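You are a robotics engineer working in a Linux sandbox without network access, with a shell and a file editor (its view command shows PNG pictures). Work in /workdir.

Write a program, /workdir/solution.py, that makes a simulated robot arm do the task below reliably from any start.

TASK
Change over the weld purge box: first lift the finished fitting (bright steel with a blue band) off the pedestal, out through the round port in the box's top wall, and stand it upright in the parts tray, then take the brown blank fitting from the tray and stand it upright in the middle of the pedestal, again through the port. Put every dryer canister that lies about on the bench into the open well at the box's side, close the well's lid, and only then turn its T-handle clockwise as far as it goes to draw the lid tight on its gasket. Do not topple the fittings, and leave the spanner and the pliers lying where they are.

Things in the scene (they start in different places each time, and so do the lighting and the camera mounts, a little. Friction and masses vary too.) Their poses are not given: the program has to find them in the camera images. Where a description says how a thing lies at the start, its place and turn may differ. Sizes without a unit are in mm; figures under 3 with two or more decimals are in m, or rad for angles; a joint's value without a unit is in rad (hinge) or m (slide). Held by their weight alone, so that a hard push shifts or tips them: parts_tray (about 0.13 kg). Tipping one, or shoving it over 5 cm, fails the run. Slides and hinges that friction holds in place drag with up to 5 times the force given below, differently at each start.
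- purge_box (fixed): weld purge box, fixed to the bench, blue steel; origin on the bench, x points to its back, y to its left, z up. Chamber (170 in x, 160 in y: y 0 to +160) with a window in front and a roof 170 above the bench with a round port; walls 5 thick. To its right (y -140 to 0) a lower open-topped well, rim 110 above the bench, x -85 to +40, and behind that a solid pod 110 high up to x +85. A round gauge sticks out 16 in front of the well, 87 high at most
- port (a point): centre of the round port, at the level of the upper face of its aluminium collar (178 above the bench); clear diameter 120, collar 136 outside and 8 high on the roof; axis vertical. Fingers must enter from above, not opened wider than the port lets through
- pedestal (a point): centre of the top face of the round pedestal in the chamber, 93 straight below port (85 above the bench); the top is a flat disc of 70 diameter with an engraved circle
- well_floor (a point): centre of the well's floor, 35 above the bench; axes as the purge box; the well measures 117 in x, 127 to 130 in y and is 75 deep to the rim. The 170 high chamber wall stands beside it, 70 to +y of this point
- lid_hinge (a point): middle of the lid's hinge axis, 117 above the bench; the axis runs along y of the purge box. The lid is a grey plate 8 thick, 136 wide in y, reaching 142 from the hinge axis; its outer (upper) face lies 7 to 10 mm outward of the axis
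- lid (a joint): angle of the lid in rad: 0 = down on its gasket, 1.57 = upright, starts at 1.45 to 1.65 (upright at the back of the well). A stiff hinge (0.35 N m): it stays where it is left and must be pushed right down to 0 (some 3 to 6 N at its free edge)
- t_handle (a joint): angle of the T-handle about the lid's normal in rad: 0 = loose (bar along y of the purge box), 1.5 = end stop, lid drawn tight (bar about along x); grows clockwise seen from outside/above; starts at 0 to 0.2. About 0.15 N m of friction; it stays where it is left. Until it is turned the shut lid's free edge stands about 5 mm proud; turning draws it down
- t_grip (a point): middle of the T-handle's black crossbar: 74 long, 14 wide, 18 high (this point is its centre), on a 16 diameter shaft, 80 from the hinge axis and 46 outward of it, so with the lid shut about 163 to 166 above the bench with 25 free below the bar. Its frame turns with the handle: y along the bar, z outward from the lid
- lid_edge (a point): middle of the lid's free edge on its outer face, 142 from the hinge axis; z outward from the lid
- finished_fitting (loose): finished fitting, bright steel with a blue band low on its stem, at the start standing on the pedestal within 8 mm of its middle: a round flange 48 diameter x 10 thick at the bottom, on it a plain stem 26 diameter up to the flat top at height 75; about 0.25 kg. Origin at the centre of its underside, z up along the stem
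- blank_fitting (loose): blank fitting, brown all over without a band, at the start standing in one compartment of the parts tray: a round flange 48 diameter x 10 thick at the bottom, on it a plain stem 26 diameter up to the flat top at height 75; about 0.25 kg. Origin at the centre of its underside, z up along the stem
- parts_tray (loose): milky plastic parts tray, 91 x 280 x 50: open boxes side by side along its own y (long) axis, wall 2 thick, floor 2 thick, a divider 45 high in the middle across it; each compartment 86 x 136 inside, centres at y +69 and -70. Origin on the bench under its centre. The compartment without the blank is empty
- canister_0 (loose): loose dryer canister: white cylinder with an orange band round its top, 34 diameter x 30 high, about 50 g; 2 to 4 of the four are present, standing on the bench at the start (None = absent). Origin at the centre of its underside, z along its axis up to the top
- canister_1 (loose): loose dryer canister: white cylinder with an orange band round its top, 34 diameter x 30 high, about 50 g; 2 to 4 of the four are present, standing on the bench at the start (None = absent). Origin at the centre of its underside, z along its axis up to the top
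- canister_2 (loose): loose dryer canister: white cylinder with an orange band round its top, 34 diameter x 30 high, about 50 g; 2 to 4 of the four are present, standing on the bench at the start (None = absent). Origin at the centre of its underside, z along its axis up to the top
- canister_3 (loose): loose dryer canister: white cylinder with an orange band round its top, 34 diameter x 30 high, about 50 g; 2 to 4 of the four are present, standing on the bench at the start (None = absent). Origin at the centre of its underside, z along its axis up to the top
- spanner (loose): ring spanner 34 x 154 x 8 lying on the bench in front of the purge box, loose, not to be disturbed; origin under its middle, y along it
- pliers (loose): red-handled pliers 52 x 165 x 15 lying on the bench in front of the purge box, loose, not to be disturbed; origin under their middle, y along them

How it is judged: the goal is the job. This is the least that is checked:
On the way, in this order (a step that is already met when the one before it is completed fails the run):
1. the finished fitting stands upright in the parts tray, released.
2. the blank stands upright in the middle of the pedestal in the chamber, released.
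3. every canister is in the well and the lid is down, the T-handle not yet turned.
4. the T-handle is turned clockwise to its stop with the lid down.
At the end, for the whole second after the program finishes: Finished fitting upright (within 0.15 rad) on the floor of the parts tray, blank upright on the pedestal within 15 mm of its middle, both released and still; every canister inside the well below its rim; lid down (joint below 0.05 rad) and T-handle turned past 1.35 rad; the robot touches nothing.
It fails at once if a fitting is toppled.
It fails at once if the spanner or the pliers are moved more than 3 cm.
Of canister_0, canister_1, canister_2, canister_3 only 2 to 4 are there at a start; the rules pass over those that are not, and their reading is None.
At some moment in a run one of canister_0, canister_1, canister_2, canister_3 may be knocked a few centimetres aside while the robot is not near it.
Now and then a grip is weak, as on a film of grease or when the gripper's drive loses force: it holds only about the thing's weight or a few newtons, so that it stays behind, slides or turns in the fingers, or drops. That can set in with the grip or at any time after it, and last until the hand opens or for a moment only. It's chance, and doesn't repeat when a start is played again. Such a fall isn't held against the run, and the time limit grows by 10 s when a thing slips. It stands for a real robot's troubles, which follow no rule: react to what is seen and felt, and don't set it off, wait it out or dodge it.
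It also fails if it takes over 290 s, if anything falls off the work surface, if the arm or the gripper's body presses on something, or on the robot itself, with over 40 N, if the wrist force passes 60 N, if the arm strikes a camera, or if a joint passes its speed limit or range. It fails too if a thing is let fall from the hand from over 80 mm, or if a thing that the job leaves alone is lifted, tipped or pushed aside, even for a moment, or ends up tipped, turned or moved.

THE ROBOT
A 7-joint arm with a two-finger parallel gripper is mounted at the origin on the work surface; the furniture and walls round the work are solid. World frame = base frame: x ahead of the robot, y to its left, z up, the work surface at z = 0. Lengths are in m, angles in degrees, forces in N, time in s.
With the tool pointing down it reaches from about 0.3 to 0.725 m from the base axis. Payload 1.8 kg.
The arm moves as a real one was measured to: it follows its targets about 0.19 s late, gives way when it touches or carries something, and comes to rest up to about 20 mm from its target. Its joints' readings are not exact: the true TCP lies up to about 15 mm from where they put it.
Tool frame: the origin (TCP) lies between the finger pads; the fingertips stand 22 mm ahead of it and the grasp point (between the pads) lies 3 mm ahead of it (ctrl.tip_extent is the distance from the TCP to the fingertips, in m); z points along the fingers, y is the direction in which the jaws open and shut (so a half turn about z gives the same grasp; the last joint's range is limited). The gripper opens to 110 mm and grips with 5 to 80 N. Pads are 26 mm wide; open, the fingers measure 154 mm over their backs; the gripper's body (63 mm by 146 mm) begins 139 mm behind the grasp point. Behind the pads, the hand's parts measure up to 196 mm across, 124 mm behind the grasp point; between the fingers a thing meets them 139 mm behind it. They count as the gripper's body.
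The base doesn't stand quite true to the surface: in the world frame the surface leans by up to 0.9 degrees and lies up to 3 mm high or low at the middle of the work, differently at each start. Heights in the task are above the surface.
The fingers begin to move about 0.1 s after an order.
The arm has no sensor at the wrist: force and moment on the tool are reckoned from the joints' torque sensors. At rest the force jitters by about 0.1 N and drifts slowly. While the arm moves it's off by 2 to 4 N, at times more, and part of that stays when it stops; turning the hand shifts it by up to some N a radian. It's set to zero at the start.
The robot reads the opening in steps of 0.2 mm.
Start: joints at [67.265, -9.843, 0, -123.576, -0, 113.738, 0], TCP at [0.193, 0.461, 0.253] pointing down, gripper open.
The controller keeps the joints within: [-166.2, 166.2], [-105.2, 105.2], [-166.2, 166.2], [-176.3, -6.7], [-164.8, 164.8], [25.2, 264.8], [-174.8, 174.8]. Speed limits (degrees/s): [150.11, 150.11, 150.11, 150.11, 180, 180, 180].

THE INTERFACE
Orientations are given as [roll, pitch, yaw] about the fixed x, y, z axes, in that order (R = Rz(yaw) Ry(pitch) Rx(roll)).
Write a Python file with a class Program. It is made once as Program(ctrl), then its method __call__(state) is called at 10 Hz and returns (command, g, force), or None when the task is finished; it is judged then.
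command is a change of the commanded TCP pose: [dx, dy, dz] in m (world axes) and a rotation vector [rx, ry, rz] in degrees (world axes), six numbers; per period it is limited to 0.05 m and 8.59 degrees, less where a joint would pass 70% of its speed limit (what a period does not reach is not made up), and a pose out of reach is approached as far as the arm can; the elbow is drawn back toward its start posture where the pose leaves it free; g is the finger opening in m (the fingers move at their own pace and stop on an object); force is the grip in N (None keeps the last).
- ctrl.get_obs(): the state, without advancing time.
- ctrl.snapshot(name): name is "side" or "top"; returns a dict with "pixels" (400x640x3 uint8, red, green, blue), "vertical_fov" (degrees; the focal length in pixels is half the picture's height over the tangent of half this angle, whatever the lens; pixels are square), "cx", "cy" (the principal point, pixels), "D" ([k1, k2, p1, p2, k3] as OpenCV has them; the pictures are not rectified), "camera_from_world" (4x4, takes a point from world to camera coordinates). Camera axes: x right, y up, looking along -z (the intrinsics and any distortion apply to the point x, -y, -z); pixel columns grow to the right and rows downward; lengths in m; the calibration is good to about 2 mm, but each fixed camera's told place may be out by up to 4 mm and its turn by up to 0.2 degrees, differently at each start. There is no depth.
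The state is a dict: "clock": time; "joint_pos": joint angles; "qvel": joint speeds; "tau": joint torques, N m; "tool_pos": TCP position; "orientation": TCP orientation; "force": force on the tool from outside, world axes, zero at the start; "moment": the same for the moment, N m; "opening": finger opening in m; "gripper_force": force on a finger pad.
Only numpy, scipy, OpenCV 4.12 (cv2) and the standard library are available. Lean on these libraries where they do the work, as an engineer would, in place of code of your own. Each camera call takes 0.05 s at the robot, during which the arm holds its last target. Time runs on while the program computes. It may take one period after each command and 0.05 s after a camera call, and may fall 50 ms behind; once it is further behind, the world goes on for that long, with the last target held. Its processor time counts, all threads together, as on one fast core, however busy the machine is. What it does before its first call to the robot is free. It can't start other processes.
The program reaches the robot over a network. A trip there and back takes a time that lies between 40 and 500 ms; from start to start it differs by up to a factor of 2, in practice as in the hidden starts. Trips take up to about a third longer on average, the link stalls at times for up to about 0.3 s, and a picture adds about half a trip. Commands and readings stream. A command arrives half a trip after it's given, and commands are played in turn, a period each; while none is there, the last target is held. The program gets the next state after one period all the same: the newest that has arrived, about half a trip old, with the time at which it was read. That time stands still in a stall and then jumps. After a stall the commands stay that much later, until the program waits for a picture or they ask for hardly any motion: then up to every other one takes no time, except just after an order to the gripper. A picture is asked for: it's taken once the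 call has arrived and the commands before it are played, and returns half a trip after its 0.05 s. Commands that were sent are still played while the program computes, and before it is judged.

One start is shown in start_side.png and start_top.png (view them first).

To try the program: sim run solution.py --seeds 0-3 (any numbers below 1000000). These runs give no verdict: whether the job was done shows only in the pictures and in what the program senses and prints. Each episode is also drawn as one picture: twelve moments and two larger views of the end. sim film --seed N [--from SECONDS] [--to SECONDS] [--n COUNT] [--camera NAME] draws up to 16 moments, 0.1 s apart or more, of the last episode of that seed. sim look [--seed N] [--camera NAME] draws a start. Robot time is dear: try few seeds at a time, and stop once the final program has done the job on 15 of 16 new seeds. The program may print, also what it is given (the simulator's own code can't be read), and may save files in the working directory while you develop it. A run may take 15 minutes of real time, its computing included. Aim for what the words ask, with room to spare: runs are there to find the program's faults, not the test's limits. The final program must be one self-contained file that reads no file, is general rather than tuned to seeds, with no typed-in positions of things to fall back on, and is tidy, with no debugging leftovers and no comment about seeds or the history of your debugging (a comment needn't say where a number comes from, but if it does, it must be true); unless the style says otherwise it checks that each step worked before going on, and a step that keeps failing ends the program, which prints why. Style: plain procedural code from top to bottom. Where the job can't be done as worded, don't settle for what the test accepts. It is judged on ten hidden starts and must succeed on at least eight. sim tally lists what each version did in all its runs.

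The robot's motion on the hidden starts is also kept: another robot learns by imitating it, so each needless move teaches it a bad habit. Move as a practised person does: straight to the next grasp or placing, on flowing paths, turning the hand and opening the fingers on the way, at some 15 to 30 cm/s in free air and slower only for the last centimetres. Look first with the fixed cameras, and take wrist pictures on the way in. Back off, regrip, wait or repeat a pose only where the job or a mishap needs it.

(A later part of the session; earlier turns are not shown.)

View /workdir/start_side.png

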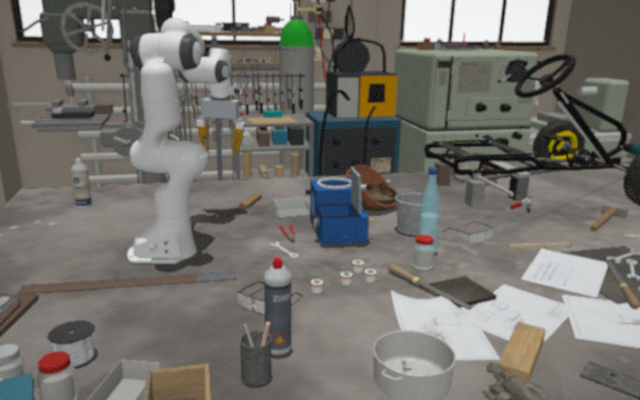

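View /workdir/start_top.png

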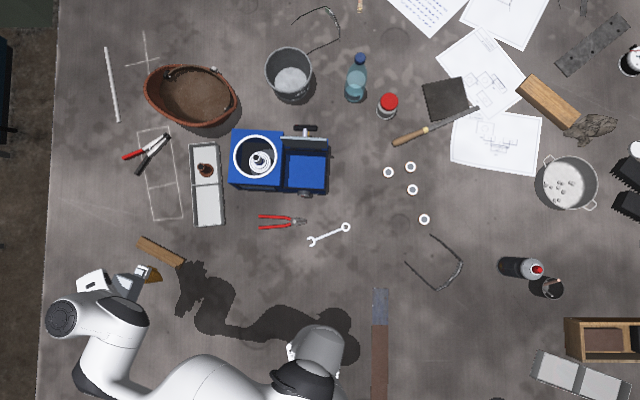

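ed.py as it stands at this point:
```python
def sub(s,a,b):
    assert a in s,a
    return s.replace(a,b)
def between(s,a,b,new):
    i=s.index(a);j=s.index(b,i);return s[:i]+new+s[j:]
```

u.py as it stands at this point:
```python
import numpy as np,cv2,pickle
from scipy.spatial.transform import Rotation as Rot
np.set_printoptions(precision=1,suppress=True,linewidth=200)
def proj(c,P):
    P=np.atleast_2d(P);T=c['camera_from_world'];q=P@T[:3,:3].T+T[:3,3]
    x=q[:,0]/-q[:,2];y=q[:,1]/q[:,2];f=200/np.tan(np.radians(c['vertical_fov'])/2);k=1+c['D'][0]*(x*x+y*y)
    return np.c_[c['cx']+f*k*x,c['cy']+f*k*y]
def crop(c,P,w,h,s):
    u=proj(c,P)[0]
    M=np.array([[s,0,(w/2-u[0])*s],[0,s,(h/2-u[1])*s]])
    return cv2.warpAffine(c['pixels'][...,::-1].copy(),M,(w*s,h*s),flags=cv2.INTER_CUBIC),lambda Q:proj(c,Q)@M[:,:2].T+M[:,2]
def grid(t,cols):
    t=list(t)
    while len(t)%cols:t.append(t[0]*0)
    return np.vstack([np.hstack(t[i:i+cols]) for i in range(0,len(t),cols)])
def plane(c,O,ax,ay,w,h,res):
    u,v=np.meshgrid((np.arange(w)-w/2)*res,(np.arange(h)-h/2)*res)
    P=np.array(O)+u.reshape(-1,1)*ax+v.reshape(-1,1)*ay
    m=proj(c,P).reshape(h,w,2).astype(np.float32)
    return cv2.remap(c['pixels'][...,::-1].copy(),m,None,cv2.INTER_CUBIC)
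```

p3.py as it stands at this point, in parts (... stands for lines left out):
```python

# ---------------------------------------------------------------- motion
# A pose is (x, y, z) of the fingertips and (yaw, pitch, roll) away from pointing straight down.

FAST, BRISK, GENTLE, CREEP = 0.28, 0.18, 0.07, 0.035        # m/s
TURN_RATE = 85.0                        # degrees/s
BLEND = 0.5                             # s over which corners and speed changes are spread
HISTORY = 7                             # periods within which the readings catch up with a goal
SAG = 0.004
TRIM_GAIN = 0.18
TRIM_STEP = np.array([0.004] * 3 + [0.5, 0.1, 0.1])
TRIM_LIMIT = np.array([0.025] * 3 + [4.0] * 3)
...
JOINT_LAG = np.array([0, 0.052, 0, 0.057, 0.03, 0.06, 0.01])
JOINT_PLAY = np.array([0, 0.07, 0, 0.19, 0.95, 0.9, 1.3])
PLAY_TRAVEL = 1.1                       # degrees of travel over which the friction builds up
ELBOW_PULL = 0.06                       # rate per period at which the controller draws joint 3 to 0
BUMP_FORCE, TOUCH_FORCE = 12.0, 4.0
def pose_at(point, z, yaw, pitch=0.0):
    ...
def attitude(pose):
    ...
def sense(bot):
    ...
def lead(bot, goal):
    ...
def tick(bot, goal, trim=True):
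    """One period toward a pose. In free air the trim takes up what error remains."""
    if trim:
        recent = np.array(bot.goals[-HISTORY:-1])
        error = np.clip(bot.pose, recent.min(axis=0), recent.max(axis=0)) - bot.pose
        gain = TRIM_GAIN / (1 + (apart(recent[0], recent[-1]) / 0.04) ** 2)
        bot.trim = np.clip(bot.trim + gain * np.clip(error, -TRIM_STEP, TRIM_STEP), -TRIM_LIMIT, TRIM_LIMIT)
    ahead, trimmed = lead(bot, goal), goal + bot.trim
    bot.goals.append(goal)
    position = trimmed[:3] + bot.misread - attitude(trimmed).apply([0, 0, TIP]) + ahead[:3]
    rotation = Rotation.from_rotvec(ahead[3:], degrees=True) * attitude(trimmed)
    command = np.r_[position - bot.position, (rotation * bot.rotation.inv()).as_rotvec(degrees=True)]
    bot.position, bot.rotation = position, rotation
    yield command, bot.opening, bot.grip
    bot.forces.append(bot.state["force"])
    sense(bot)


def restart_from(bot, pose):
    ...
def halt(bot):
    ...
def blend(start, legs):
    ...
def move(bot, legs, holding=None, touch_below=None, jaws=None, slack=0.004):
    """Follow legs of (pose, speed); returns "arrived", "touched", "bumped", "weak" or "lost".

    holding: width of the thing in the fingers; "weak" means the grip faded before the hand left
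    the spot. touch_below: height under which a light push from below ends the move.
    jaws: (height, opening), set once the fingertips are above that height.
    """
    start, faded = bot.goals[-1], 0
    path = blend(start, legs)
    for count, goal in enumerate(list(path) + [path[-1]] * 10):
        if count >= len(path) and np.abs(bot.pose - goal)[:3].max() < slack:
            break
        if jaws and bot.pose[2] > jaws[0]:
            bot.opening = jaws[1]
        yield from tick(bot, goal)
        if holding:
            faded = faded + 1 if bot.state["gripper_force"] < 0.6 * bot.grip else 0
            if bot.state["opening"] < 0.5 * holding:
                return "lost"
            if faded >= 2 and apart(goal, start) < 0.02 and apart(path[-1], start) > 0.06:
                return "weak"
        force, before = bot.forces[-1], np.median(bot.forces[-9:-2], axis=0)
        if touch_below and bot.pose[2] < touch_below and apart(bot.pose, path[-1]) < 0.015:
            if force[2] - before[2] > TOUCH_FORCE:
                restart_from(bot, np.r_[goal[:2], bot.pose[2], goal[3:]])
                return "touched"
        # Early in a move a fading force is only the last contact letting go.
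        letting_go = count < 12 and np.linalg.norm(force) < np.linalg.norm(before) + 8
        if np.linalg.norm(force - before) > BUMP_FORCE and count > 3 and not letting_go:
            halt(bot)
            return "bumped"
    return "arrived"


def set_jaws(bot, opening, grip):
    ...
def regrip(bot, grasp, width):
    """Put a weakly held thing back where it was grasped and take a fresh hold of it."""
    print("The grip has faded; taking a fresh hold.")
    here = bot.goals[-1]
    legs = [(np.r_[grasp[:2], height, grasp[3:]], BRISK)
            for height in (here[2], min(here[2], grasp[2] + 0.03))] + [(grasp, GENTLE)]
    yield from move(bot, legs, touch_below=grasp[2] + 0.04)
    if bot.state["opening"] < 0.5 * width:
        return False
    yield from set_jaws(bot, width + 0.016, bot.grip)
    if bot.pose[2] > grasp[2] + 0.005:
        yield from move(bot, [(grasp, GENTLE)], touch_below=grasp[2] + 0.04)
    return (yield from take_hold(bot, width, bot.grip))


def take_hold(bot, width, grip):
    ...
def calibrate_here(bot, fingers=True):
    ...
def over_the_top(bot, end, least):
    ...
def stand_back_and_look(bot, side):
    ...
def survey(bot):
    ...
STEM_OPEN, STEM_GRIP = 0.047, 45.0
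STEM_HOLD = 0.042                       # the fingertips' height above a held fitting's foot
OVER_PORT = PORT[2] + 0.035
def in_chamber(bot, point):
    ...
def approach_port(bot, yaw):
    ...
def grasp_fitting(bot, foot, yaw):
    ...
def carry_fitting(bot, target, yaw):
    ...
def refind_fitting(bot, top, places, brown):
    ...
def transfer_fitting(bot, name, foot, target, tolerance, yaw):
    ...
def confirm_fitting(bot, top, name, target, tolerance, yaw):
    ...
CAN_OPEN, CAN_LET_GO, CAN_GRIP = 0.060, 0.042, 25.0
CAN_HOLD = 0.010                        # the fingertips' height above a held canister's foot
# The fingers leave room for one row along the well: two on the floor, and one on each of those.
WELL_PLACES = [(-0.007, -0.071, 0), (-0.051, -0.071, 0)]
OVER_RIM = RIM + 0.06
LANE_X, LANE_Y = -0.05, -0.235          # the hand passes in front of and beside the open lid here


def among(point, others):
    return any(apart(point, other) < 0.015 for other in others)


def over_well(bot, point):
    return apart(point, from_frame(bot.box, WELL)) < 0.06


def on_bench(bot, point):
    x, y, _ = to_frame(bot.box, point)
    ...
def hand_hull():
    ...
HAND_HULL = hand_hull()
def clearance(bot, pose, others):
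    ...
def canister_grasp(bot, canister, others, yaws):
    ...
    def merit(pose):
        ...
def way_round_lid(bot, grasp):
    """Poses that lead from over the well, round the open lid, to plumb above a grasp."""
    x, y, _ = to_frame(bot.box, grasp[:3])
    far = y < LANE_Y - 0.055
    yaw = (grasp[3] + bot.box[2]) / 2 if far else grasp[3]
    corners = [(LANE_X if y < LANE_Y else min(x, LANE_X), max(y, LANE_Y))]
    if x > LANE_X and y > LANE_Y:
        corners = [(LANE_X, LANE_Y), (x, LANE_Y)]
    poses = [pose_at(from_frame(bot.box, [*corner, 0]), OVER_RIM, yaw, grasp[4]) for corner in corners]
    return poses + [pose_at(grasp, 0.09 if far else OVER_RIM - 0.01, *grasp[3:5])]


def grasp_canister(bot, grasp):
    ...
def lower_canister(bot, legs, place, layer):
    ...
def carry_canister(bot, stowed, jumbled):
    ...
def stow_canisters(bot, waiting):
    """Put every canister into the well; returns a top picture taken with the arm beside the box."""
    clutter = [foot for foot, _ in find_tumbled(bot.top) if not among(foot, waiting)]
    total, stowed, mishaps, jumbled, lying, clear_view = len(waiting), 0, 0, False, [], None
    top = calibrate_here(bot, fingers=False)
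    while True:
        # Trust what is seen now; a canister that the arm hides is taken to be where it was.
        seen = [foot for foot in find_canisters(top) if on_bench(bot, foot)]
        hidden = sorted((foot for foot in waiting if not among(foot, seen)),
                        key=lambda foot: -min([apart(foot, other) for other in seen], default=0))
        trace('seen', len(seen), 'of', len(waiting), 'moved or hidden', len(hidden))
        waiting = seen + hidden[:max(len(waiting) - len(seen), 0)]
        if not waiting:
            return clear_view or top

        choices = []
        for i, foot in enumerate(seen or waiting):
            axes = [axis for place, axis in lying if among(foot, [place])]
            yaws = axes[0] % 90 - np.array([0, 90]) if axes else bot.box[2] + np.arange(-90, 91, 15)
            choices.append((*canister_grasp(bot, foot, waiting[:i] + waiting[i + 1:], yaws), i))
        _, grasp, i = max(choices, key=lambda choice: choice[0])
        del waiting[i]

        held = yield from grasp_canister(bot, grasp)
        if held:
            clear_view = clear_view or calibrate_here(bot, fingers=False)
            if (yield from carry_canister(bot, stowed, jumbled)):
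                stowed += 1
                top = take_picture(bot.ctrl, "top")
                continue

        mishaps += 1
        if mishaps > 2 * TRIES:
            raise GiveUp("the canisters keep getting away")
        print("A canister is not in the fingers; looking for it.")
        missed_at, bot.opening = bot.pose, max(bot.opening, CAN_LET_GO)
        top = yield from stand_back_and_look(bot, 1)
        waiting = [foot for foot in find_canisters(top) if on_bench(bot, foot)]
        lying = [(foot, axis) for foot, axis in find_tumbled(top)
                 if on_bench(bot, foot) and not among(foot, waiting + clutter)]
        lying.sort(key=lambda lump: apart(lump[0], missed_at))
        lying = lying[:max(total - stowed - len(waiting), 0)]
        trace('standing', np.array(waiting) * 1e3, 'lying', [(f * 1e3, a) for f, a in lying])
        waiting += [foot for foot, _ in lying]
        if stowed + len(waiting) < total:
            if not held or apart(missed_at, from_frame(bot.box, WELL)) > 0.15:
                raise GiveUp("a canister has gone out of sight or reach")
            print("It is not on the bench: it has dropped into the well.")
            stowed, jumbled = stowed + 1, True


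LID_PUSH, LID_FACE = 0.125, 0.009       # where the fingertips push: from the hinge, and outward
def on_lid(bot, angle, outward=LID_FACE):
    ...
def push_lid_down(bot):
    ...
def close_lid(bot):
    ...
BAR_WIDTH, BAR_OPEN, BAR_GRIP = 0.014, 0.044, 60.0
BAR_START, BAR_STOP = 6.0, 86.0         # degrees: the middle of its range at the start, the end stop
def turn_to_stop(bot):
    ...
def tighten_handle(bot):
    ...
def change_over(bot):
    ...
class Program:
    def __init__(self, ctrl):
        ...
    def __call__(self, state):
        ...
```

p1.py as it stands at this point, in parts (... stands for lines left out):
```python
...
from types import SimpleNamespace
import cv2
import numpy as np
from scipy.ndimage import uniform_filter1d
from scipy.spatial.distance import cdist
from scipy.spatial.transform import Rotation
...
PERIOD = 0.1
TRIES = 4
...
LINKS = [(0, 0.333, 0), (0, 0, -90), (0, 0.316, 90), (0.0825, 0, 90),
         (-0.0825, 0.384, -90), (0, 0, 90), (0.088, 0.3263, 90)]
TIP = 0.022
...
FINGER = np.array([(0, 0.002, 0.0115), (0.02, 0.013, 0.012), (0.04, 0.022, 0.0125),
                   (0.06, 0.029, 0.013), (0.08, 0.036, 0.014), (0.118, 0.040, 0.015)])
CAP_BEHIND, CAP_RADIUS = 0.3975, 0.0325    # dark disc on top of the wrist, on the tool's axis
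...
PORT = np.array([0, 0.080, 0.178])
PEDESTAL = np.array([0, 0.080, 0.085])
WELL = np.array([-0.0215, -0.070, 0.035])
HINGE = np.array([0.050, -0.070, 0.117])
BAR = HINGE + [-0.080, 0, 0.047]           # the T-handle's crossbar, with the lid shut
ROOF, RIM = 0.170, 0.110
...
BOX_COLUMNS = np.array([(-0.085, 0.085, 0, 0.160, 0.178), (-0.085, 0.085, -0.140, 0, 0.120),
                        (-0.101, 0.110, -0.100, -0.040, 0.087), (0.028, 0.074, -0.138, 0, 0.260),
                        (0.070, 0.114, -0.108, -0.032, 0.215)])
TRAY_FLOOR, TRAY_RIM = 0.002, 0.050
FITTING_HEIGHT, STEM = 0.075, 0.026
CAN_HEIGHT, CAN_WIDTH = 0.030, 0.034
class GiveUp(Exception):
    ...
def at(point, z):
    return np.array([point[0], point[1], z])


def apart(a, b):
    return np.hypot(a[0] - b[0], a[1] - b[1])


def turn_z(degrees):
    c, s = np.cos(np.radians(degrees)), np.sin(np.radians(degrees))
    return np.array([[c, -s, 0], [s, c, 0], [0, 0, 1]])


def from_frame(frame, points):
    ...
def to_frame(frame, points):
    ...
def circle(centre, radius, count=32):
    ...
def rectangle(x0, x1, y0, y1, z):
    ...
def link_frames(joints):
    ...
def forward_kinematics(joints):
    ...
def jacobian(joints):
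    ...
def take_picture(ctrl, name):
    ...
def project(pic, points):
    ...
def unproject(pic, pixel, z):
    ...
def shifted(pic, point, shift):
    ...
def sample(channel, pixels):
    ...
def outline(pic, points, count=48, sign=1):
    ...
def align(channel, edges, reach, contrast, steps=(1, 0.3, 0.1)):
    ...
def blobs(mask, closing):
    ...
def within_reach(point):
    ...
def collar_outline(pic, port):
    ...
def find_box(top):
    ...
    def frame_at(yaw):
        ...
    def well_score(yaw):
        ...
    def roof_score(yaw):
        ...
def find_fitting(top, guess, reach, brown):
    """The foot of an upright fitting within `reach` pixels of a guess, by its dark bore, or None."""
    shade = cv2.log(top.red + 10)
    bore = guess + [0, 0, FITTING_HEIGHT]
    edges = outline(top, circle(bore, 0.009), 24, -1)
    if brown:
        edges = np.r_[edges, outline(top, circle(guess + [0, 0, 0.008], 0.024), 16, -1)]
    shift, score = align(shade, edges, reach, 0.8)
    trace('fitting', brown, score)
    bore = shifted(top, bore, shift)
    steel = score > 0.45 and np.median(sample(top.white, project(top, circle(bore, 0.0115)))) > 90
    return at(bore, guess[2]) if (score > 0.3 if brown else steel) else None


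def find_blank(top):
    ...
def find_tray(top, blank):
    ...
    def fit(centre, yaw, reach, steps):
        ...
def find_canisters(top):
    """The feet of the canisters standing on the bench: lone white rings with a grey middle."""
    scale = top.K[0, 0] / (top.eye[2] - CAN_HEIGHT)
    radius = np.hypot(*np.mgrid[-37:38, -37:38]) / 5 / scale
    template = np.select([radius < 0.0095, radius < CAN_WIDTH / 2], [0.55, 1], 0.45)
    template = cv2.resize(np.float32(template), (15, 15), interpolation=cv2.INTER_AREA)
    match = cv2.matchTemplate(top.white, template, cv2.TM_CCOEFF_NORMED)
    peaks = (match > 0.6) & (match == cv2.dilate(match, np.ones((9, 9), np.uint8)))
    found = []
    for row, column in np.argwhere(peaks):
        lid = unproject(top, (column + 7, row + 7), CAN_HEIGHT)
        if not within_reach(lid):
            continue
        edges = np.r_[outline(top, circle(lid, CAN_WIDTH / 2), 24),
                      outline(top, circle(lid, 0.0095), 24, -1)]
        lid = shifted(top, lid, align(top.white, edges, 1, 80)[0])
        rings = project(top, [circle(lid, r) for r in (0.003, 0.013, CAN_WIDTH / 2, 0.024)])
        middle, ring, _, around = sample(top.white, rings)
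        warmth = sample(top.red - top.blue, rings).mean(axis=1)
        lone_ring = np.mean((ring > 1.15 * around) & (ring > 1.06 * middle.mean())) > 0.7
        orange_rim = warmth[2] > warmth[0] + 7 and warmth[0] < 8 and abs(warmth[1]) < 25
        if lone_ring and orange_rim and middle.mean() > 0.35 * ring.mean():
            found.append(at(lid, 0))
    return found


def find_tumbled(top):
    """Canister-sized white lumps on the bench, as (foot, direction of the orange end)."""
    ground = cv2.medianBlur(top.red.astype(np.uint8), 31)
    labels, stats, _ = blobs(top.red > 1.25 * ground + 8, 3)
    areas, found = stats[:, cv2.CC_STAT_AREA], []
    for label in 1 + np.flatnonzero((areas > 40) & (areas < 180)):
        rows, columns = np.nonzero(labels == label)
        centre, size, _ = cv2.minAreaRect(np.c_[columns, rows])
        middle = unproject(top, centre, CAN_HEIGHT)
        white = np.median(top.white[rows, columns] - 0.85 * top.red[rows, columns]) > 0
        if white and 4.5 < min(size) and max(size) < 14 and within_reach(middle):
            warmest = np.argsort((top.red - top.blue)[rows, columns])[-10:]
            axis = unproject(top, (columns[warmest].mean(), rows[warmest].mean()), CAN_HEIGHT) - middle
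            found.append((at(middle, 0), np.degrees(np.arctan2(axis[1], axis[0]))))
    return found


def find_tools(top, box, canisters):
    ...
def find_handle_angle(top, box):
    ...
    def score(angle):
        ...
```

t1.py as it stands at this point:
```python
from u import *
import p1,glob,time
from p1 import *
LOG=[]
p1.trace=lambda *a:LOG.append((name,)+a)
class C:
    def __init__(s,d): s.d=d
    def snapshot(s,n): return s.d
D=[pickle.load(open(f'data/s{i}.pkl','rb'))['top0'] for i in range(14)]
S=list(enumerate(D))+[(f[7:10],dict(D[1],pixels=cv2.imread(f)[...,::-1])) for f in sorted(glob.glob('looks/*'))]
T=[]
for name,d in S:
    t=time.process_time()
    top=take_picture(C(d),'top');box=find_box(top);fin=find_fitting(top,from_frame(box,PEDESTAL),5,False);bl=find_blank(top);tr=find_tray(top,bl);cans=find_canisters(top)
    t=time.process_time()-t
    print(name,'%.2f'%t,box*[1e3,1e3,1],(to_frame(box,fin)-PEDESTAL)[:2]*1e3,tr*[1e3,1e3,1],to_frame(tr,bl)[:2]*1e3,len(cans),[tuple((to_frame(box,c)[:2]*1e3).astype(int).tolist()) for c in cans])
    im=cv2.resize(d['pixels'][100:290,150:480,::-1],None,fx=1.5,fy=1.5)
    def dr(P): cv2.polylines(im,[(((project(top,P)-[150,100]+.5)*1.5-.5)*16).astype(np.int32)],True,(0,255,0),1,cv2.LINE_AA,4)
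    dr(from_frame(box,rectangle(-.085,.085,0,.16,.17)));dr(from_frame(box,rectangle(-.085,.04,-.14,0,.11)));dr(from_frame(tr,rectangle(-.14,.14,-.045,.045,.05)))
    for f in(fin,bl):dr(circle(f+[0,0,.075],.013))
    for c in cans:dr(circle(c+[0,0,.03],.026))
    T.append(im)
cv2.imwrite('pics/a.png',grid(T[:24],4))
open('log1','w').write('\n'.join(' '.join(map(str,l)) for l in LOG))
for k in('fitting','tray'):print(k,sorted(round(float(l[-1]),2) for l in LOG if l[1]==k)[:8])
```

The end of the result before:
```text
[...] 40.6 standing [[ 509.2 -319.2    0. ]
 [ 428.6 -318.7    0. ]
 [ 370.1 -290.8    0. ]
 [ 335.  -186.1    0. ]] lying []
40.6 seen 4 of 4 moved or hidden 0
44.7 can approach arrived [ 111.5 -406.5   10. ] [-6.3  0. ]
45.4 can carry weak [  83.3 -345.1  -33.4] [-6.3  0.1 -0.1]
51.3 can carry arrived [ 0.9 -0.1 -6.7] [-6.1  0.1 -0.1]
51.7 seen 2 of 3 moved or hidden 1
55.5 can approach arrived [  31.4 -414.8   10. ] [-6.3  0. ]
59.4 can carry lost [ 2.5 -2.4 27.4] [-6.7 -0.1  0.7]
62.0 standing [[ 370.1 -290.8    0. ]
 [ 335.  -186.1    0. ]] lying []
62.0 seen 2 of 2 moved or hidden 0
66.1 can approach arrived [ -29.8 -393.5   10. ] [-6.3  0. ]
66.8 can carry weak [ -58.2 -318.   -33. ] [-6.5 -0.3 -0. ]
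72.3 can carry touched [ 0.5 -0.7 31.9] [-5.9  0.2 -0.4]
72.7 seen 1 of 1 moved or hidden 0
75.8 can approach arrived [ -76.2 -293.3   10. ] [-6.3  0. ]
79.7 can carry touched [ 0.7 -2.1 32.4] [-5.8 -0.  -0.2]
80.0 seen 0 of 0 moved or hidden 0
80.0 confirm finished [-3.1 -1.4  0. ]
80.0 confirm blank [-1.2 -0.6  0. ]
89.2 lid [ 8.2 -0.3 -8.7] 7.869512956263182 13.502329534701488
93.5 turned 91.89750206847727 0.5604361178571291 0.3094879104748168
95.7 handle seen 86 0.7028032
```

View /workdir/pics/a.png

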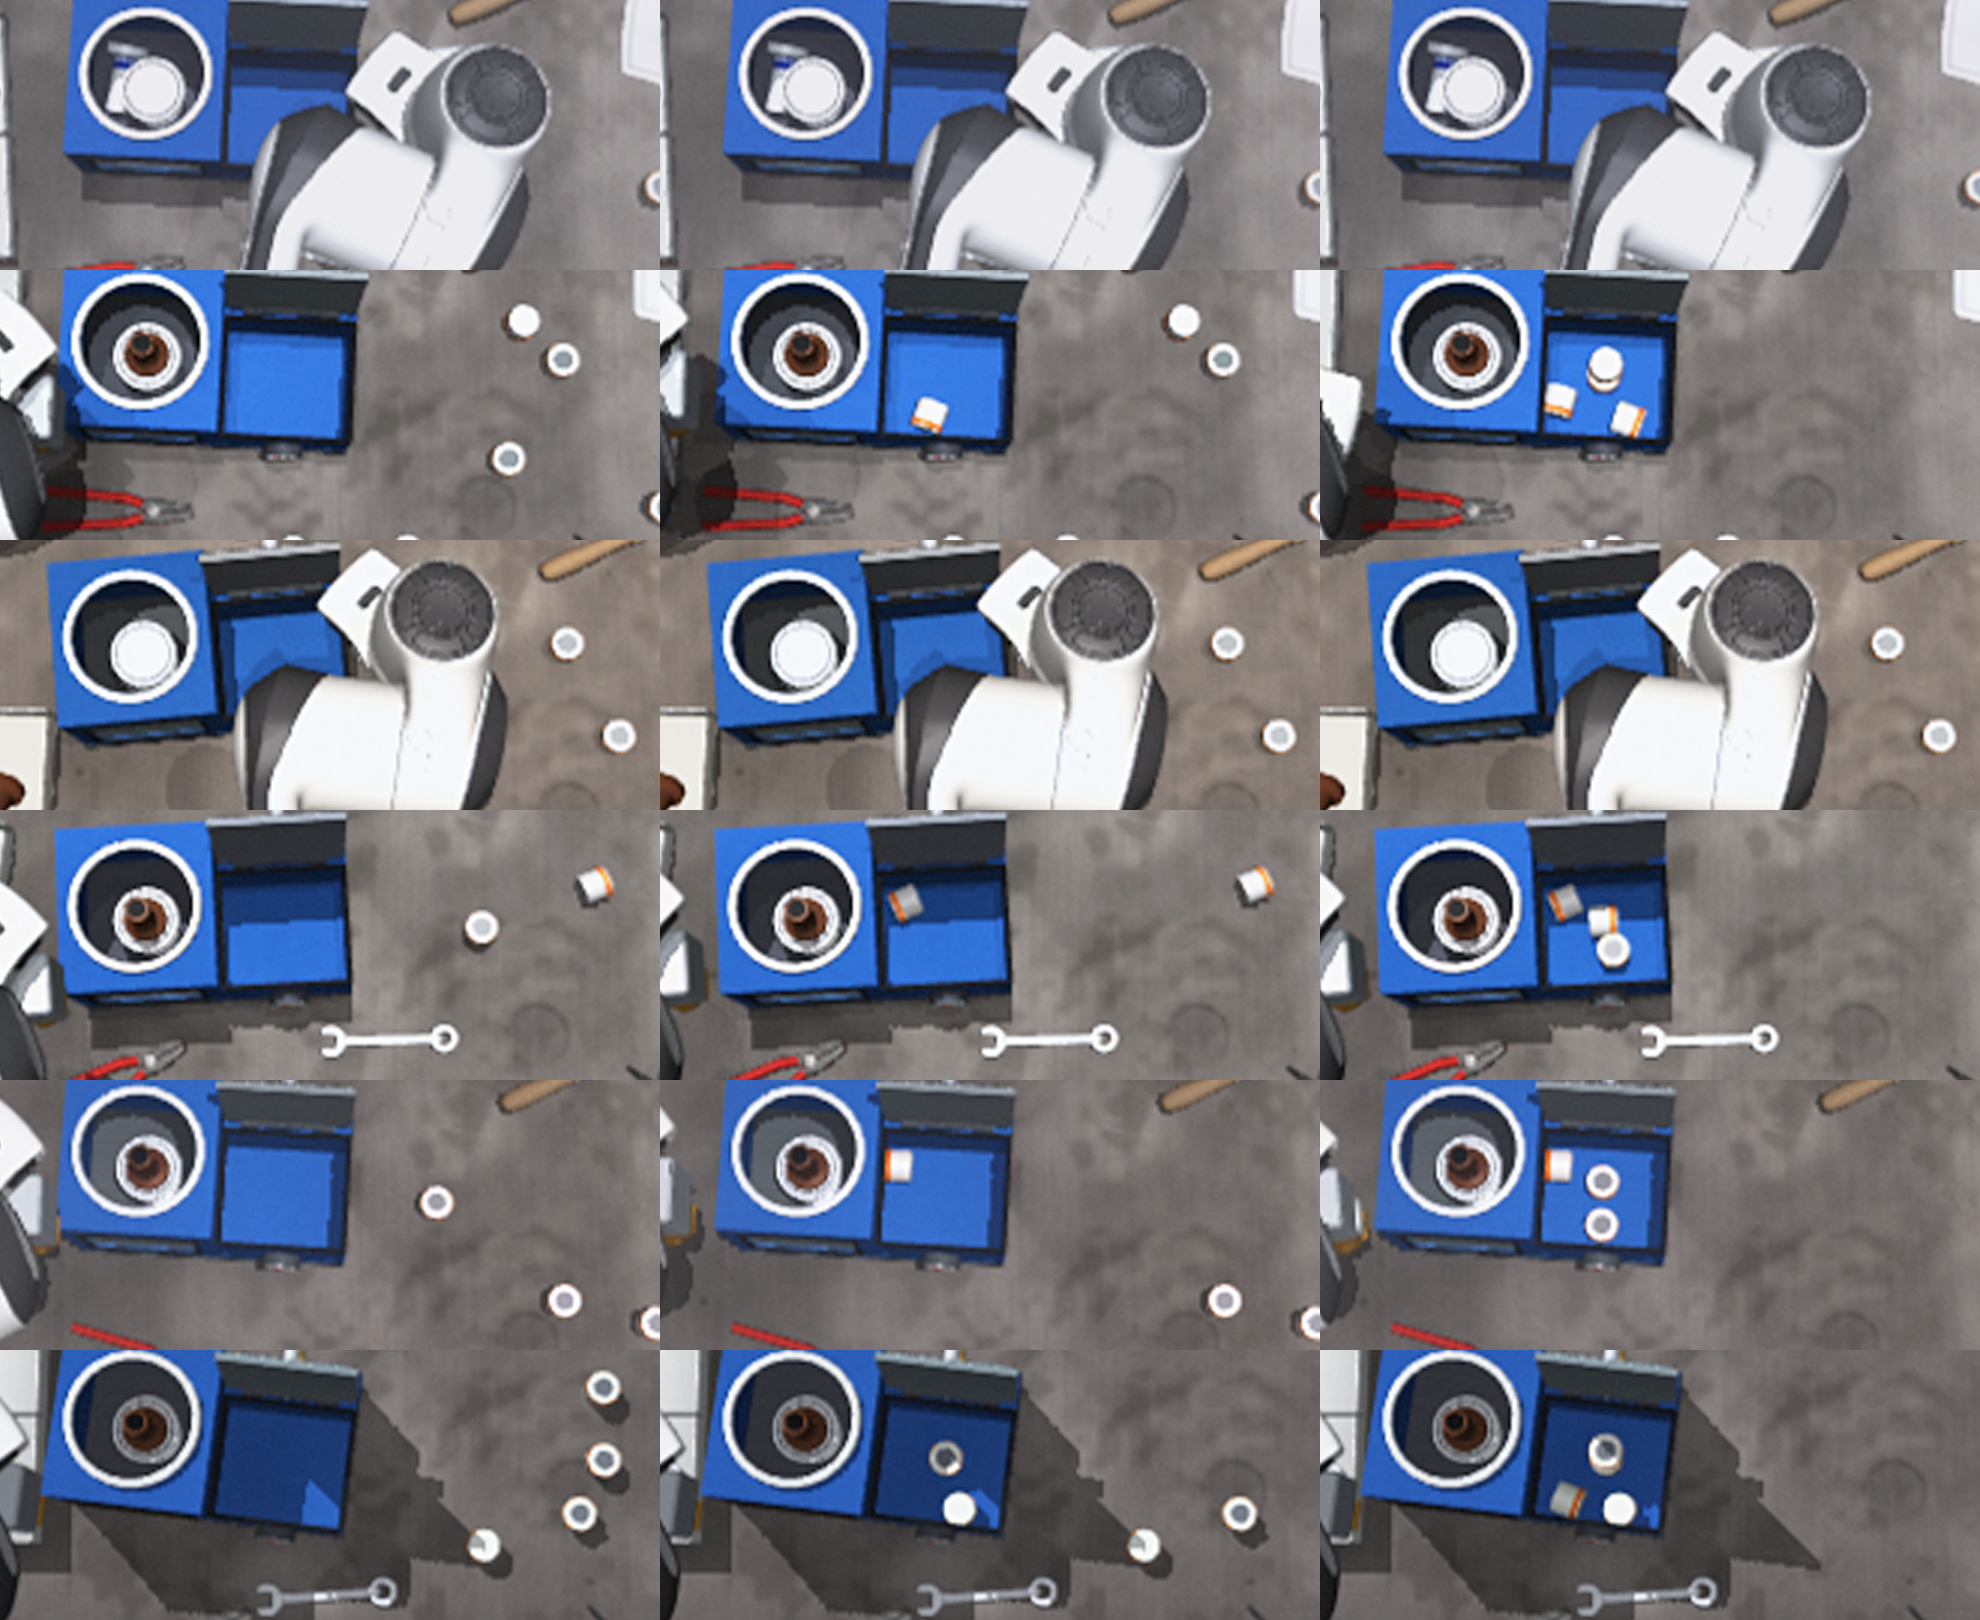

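```bash
cd /workdir; cp p1.py p1_old.py; python3 - <<'E'
from ed import *
s=open('p3.py').read()
s=sub(s,'TURN_RATE = 85.0','TURN_RATE = 80.0')
s=between(s,"    command = np.r_[position - bot.position","    bot.forces.append","""    shift = limited(position - bot.position, 0.045)
    turn = limited((rotation * bot.rotation.inv()).as_rotvec(degrees=True), 8.5)
    bot.position = bot.position + shift
    bot.rotation = Rotation.from_rotvec(turn, degrees=True) * bot.rotation
    yield np.r_[shift, turn], bot.opening, bot.grip
""")
s=sub(s,'def sense','''def limited(vector, length):
    return vector * length / max(np.linalg.norm(vector), length)


def sense''')
s=sub(s,'''0.5 * holding:
''','''0.5 * holding:
                restart_from(bot, np.r_[goal[:2], max(goal[2], bot.pose[2]), goal[3:]])
''')
s=sub(s,'''    yield from move(bot, legs, touch_below=grasp[2] + 0.04)
    if bot.state["opening"] < 0.5 * width:
''','''    if (yield from move(bot, legs, holding=width, touch_below=grasp[2] + 0.04)) in ("lost", "bumped"):
''')
s=sub(s,'''                 if on_bench(bot, foot) and not among(foot, waiting + clutter)]''','''                 if on_bench(bot, foot) and not among(foot, waiting + clutter)
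                 and to_frame(bot.box, foot)[1] < 0.03]         # further left are parts of the hand''')
s=sub(s,'''    far = y < LANE_Y - 0.055
''','''    if y > -0.05 or y > -0.14 and x > 0:        # to the left of the well or behind it: go over the box
        height = 0.31 if x > 0 else 0.24
        before_lid = from_frame(bot.box, [LANE_X, WELL[1], 0])
        return [pose_at(before_lid, height, bot.box[2], grasp[4]), pose_at(grasp, height, *grasp[3:5])]
    far = y < LANE_Y - 0.055
''')
open('p3.py','w').write(s)
s=open('p1.py').read()
s=between(s,"    match = cv2.matchTemplate","def find_tumbled",'''    match = cv2.matchTemplate(top.white, template, cv2.TM_CCOEFF_NORMED)
    peaks = (match > 0.35) & (match == cv2.dilate(match, np.ones((7, 7), np.uint8)))
    warmth, shade = top.red - top.blue, cv2.log(top.white + 10)
    peaks &= (cv2.dilate(warmth, np.ones((13, 13), np.uint8)) > warmth + 12)[7:-7, 7:-7]
    peaks &= (warmth < 12)[7:-7, 7:-7]
    found = []
    for row, column in np.argwhere(peaks):
        lid = unproject(top, (column + 7, row + 7), CAN_HEIGHT)
        if not within_reach(lid):
            continue
        edges = np.r_[outline(top, circle(lid, CAN_WIDTH / 2), 24),
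                      outline(top, circle(lid, 0.0095), 24, -1)]
        shift, score = align(shade, edges, 1, 0.15)
        lid = shifted(top, lid, shift)
        rings = project(top, [circle(lid, r) for r in (0.005, 0.013, CAN_WIDTH / 2, 0.022)])
        middle, ring, _, around = sample(top.white, rings)
        tints = sample(warmth, rings).mean(axis=1)
        lone_ring = np.mean((ring > 1.15 * around) & (ring > 1.06 * middle)) > 0.7
        grey_middle = np.median(middle / (ring + 1)) > 0.4
        orange_rim = tints[2] > tints[0] + 7 and -45 < tints[0] < 8 and abs(tints[1]) < 25
        if score > 0.4 and lone_ring and grey_middle and orange_rim and not among(lid, found):
            found.append(at(lid, 0))
    return found


''')
s=sub(s,'def turn_z','''def among(point, others):
    return any(apart(point, other) < 0.015 for other in others)


def turn_z''')
open('p1.py','w').write(s)
s=open('p3.py').read();s=between(s,'def among','def over_well','');open('p3.py','w').write(s)
E
cat > t2.py <<'E'
from u import *
import p1,p1_old,glob,time
from p1 import *
p1.trace=lambda *a:0
class C:
    def __init__(s,d): s.d=d
    def snapshot(s,n): return s.d
D=[pickle.load(open(f'data/s{i}.pkl','rb'))['top0'] for i in range(14)]
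S=list(enumerate(D))+[(f[7:10],dict(D[1],pixels=cv2.imread(f)[...,::-1])) for f in sorted(glob.glob('looks/*'))]
rng=np.random.default_rng(0);n=a=b=0;T=[];yy,xx=np.mgrid[:400,:640]
for name,d in S:
    top=take_picture(C(d),'top');o=p1_old.find_canisters(top);t=time.process_time();c=find_canisters(top);T.append(time.process_time()-t)
    lum=[f*1e3 for f,_ in find_tumbled(top) if f[1]<-.1 and not among(f,c)]
    if len(o)!=len(c) or lum:print(name,len(o),[x*1e3 for x in c if not among(x,o)],len(c),lum)
    px=d['pixels'].astype(float)
    for f in c:
        u=project(top,at(f,.03));th=rng.uniform(0,6.3);m=(np.hypot(xx-u[0],yy-u[1])<11)*np.clip((xx-u[0])*np.cos(th)+(yy-u[1])*np.sin(th)+rng.uniform(-6,6),0,1);px*=1-.45*m[...,None]
    top=take_picture(C(dict(d,pixels=px.astype(np.uint8))),'top');n+=len(c);o=p1_old.find_canisters(top);w=find_canisters(top);a+=sum(among(f,o) for f in c);b+=sum(among(f,w) for f in c)
print(n,a,b,np.max(T))
I=[]
for f in glob.glob('data/r*.pkl'):
    R=pickle.load(open(f,'rb'))
    for t,nm,d,st in R['pics']:
        if nm=='top':
            top=take_picture(C(d),'top');o=p1_old.find_canisters(top);c=find_canisters(top)
            for x,k in [(x,'new') for x in c if not among(x,o)]+[(x,'old') for x in o if not among(x,c)]: print(f,t,k,x*1e3);I.append(crop(d,at(x,.03),40,40,6)[0])
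R=pickle.load(open('data/r8.pkl','rb'));I+=[crop(d,from_frame(R['tray'],[.07,0,.03]),60,60,4)[0] for t,nm,d,st in R['pics'] if nm=='top' and t>20][:3];print([l for l in R['txt'] if 'fitting T' in l])
cv2.imwrite('pics/a.png',grid(I,6))
E
python3 t2.py
```

View /workdir/pics/a.png

```text
1 4 [] 4 [array([ 185.3, -748.9,    0. ])]
4 4 [] 4 [array([ 186.5, -753. ,    0. ])]
8 3 [] 3 [array([ 190.4, -753.6,    0. ])]
9 3 [] 3 [array([ 216.1, -677.5,    0. ])]
109 3 [] 3 [array([ 121.8, -759.7,    0. ])]
110 3 [] 3 [array([ 453.9, -197.2,    0. ])]
114 3 [] 3 [array([ 152.8, -754.3,    0. ])]
115 4 [] 4 [array([ 145.8, -764.5,    0. ])]
118 3 [] 3 [array([ 142.4, -730. ,    0. ])]
119 3 [] 3 [array([ 168.1, -737.8,    0. ])]
120 3 [] 3 [array([ 174.5, -723.8,    0. ])]
126 3 [] 3 [array([ 187.3, -746.3,    0. ])]
129 3 [] 3 [array([ 493.8, -194.1,    0. ])]
140 3 [] 2 [array([ 558. , -164.1,    0. ])]
141 2 [] 2 [array([ 714.8, -143.3,    0. ])]
142 2 [] 2 [array([ 135.2, -729.7,    0. ])]
175 148 175 0.03905869499999959
data/r11.pkl 40.6083 old [ 335.  -186.1    0. ]
data/r11.pkl 62.05 old [ 335.  -186.1    0. ]
data/r11.pkl 72.6667 old [ 335.  -186.1    0. ]
['0.0 fitting True 0.5353835', '23.3 fitting True 0.21051936', '23.3 fitting True 0.12034254', '23.3 fitting True 0.08522688', '23.3 fitting True 0.32038793', '30.5 fitting True 0.31726068', '37.4 fitting True 0.31606835', '44.2 fitting True 0.31904927', '51.1 fitting True 0.3202981', '58.2 fitting True 0.32492724', '65.3 fitting True 0.32050338', '72.1 fitting True 0.3256021']
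```

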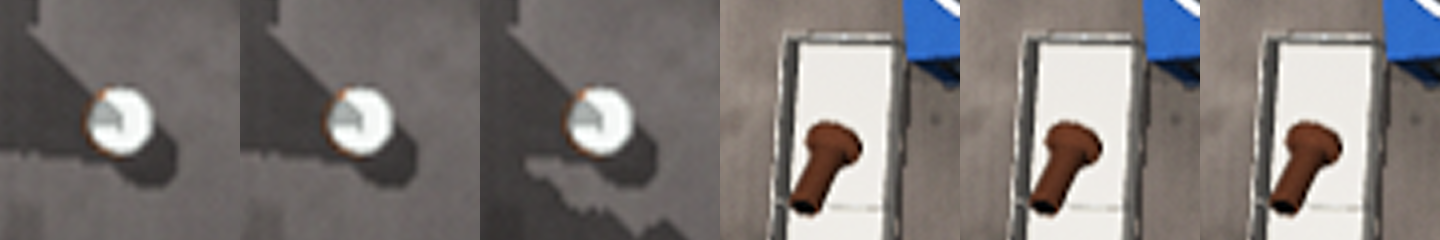

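```bash
cd /workdir; sed -i 's/score > 0.3 if brown/score > 0.35 if brown/' p1.py; sed 's/^        if score > 0.4 and lone_ring/        if score>.2 and lid[1]<-.1: print(lid*1e3,match[row,column],score,np.mean((ring > 1.15 * around) \& (ring > 1.06 * middle)),np.median(middle\/(ring+1)),tints)\n&/' p1.py > pq.py; python3 - <<'E'
from u import *
from pq import *
class C:
    def __init__(s,d): s.d=d
    def snapshot(s,n): return s.d
D=pickle.load(open('data/s1.pkl','rb'))['top0'];I=[]
for s,p in((140,(.558,-.164)),(110,(.454,-.197)),(129,(.494,-.194)),(106,(.43,-.15)),(108,(.6,-.19)),(115,(.53,-.27))):
    d=dict(D,pixels=cv2.imread(f'looks/t{s}.png')[...,::-1]);print(s);find_canisters(take_picture(C(d),'top'));I.append(crop(d,at(p,.03),50,50,6)[0])
cv2.imwrite('pics/a.png',grid(I,6))
E
```

View /workdir/pics/a.png

```text
140
[ 558.2 -163.9   30. ] 0.90966034 0.8547344 1.0 0.38696367 [-14.1 -13.3  16.1   2.1]
[ 482.4 -253.3   30. ] 0.9194847 0.85296535 1.0 0.4295349 [-21.4  -7.9  15.2   5. ]
[ 335.1 -266.1   30. ] 0.9426217 0.8534701 1.0 0.4377048 [-21.7  -7.4  10.7   5.1]
[ 233.7 -691.    30. ] 0.52631897 0.24637647 0.0 1.0173507 [-14.7 -14.7   4.6  12.1]
110
[ 727.6 -238.1   30. ] 0.41757262 0.4129177 0.625 0.76335466 [ 1.5  1.4  8.5 23.7]
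[ 678.9 -390.4   30. ] 0.39873764 0.319051 0.4375 0.85101676 [ 8.6 17.1 17.9 16.1]
[ 563.5 -473.5   30. ] 0.38569093 0.23823059 0.25 0.98756075 [-6.3 -6.1 -1.1  2.9]
[ 445.6 -324.9   30. ] 0.90554535 0.8435922 1.0 0.5114189 [-10.9  -2.3  22.9  10.9]
[ 409.3 -424.3   30. ] 0.87015754 0.82366943 1.0 0.52376604 [-10.8  -2.3  23.7  12.3]
[ 360.1 -331.1   30. ] 0.899049 0.8339348 1.0 0.5190446 [-10.8  -2.1  18.   13.4]
[ 188.4 -682.8   30. ] 0.4832348 0.27719212 0.125 0.96591485 [-6.4 -5.8 -7.8  8.9]
129
[ 723.1 -245.3   30. ] 0.40342078 0.44011453 0.53125 0.50996315 [1.5 0.3 1.7 6.8]
[ 611.9 -182.    30. ] 0.46552107 0.32602903 0.4375 0.7782475 [  2.2 -11.9 -10.5  -7.5]
[ 566.9 -473.3   30. ] 0.40246233 0.24392134 0.15625 0.9798633 [-5.  -5.6 -1.   3. ]
[ 482.9 -191.8   30. ] 0.4279937 0.20633198 0.0625 0.976779 [-137.4 -138.  -116.9 -103.3]
[ 461.7 -349.6   30. ] 0.94185954 0.83120275 1.0 0.56244934 [-15.6  -1.5  18.4  11.3]
[ 421.9 -301.3   30. ] 0.914739 0.8279116 1.0 0.5631918 [-16.2  -1.5  16.5  11.4]
[ 297.1 -277.3   30. ] 0.8944086 0.83491975 1.0 0.5420736 [-14.9  -1.6  23.6   9.1]
[ 206.7 -703.    30. ] 0.46796176 0.3164194 0.1875 0.98218954 [-6.6 -6.6  4.1 11.6]
[ 123.  -744.6   30. ] 0.37600625 0.28331187 0.46875 0.84372914 [0.7 7.1 5.1 2.7]
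106
[ 727.9 -222.3   30. ] 0.4443943 0.39867052 0.5625 0.82505924 [-3.2 -3.7  2.6 19.7]
[ 567.5 -459.4   30. ] 0.3500159 0.22639598 0.28125 0.98367715 [-11.8 -10.8  -6.1  -0.8]
[ 499.9 -405.1   30. ] 0.8428703 0.8307312 1.0 0.49494654 [-18.4  -2.8  26.    8.8]
[ 426.8 -145.    30. ] 0.91214895 0.8572345 1.0 0.43281046 [-10.9  -1.3  24.8   3.7]
[ 347.1 -289.8   30. ] 0.9194484 0.84373736 1.0 0.48916605 [-19.3  -2.7  24.5   8.7]
[ 194.3 -675.3   30. ] 0.3828354 0.298452 0.28125 0.917032 [-10.9 -11.4  -5.1   5.5]
[ 172.  -683.4   30. ] 0.48503026 0.24620938 0.09375 1.0246204 [-12.3 -12.    1.9  11.2]
[ 155.9 -764.5   30. ] 0.40255976 0.34735057 0.4375 0.88870275 [ 8.5 17.   8.6  5.1]
108
[ 676.8 -355.1   30. ] 0.3930692 0.23504871 0.1875 0.9343853 [21.  26.3 26.5 22.4]
[ 602.  -191.7   30. ] 0.9306346 0.8289156 1.0 0.5297021 [-18.7  -3.7  17.    8. ]
[ 586.2 -500.8   30. ] 0.37126946 0.23067422 0.15625 0.9882711 [-11.5 -10.6  -6.9  -2. ]
[ 549.2 -375.5   30. ] 0.9222993 0.8369625 1.0 0.5094884 [-16.1  -3.7   8.2   8.6]
[ 497.4 -129.2   30. ] 0.35096204 0.2066465 0.09375 0.94972646 [-146.9 -147.  -134.7 -118.4]
[ 492.  -148.3   30. ] 0.4227143 0.22464372 0.21875 0.9545344 [-144.  -145.7 -136.9 -105.4]
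[ 363.4 -313.4   30. ] 0.9479069 0.834699 1.0 0.5263623 [-17.5  -2.8  13.2   7.9]
[ 222.8 -723.2   30. ] 0.44741294 0.22016959 0.1875 1.0361619 [-13.3 -12.8  -4.    4.3]
[ 184.4 -726.7   30. ] 0.42937237 0.29458395 0.15625 0.9799387 [-13.5 -11.5  -0.4   8.5]
115
[ 669.6 -341.5   30. ] 0.36362523 0.25863913 0.25 0.9073818 [25.  29.9 30.4 25.4]
[ 582.7 -487.3   30. ] 0.4044446 0.21507017 0.15625 0.994786 [-8.2 -7.7 -5.  -1.1]
[ 575.4 -356.8   30. ] 0.93749416 0.8067351 1.0 0.5906294 [-18.5  -5.2  11.    9.5]
[ 562.3 -177.7   30. ] 0.47579032 0.36631933 0.46875 0.84186435 [ -4.2 -16.4 -15.2  -4.7]
[ 559.1 -132.    30. ] 0.41512316 0.31532082 0.3125 0.97592175 [-2.1 -9.  -2.  10.5]
[ 528.7 -271.1   30. ] 0.8984511 0.7930703 1.0 0.6287305 [-17.6  -5.1  11.8   5.4]
[ 513.5 -337.9   30. ] 0.8911985 0.79521817 1.0 0.6160456 [-18.6  -5.9  15.    9.3]
[ 476.3 -119.1   30. ] 0.45407996 0.22446865 0.0625 0.9681592 [-159.7 -160.9 -155.5 -121.3]
[ 403.8 -208.7   30. ] 0.45039538 0.24391322 0.15625 0.96808106 [-159.4 -162.2 -142.2 -101. ]
[ 388.7 -380.6   30. ] 0.9231451 0.7975638 1.0 0.61635447 [-18.   -5.8  11.1   6.8]
[ 226.4 -719.9   30. ] 0.42936754 0.28073734 0.15625 0.99385846 [-14.2 -12.7  -3.4   6.8]
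[ 187.7 -720.1   30. ] 0.41579458 0.28777108 0.125 1.0123241 [-16.1 -13.1  -1.3   9.4]
```

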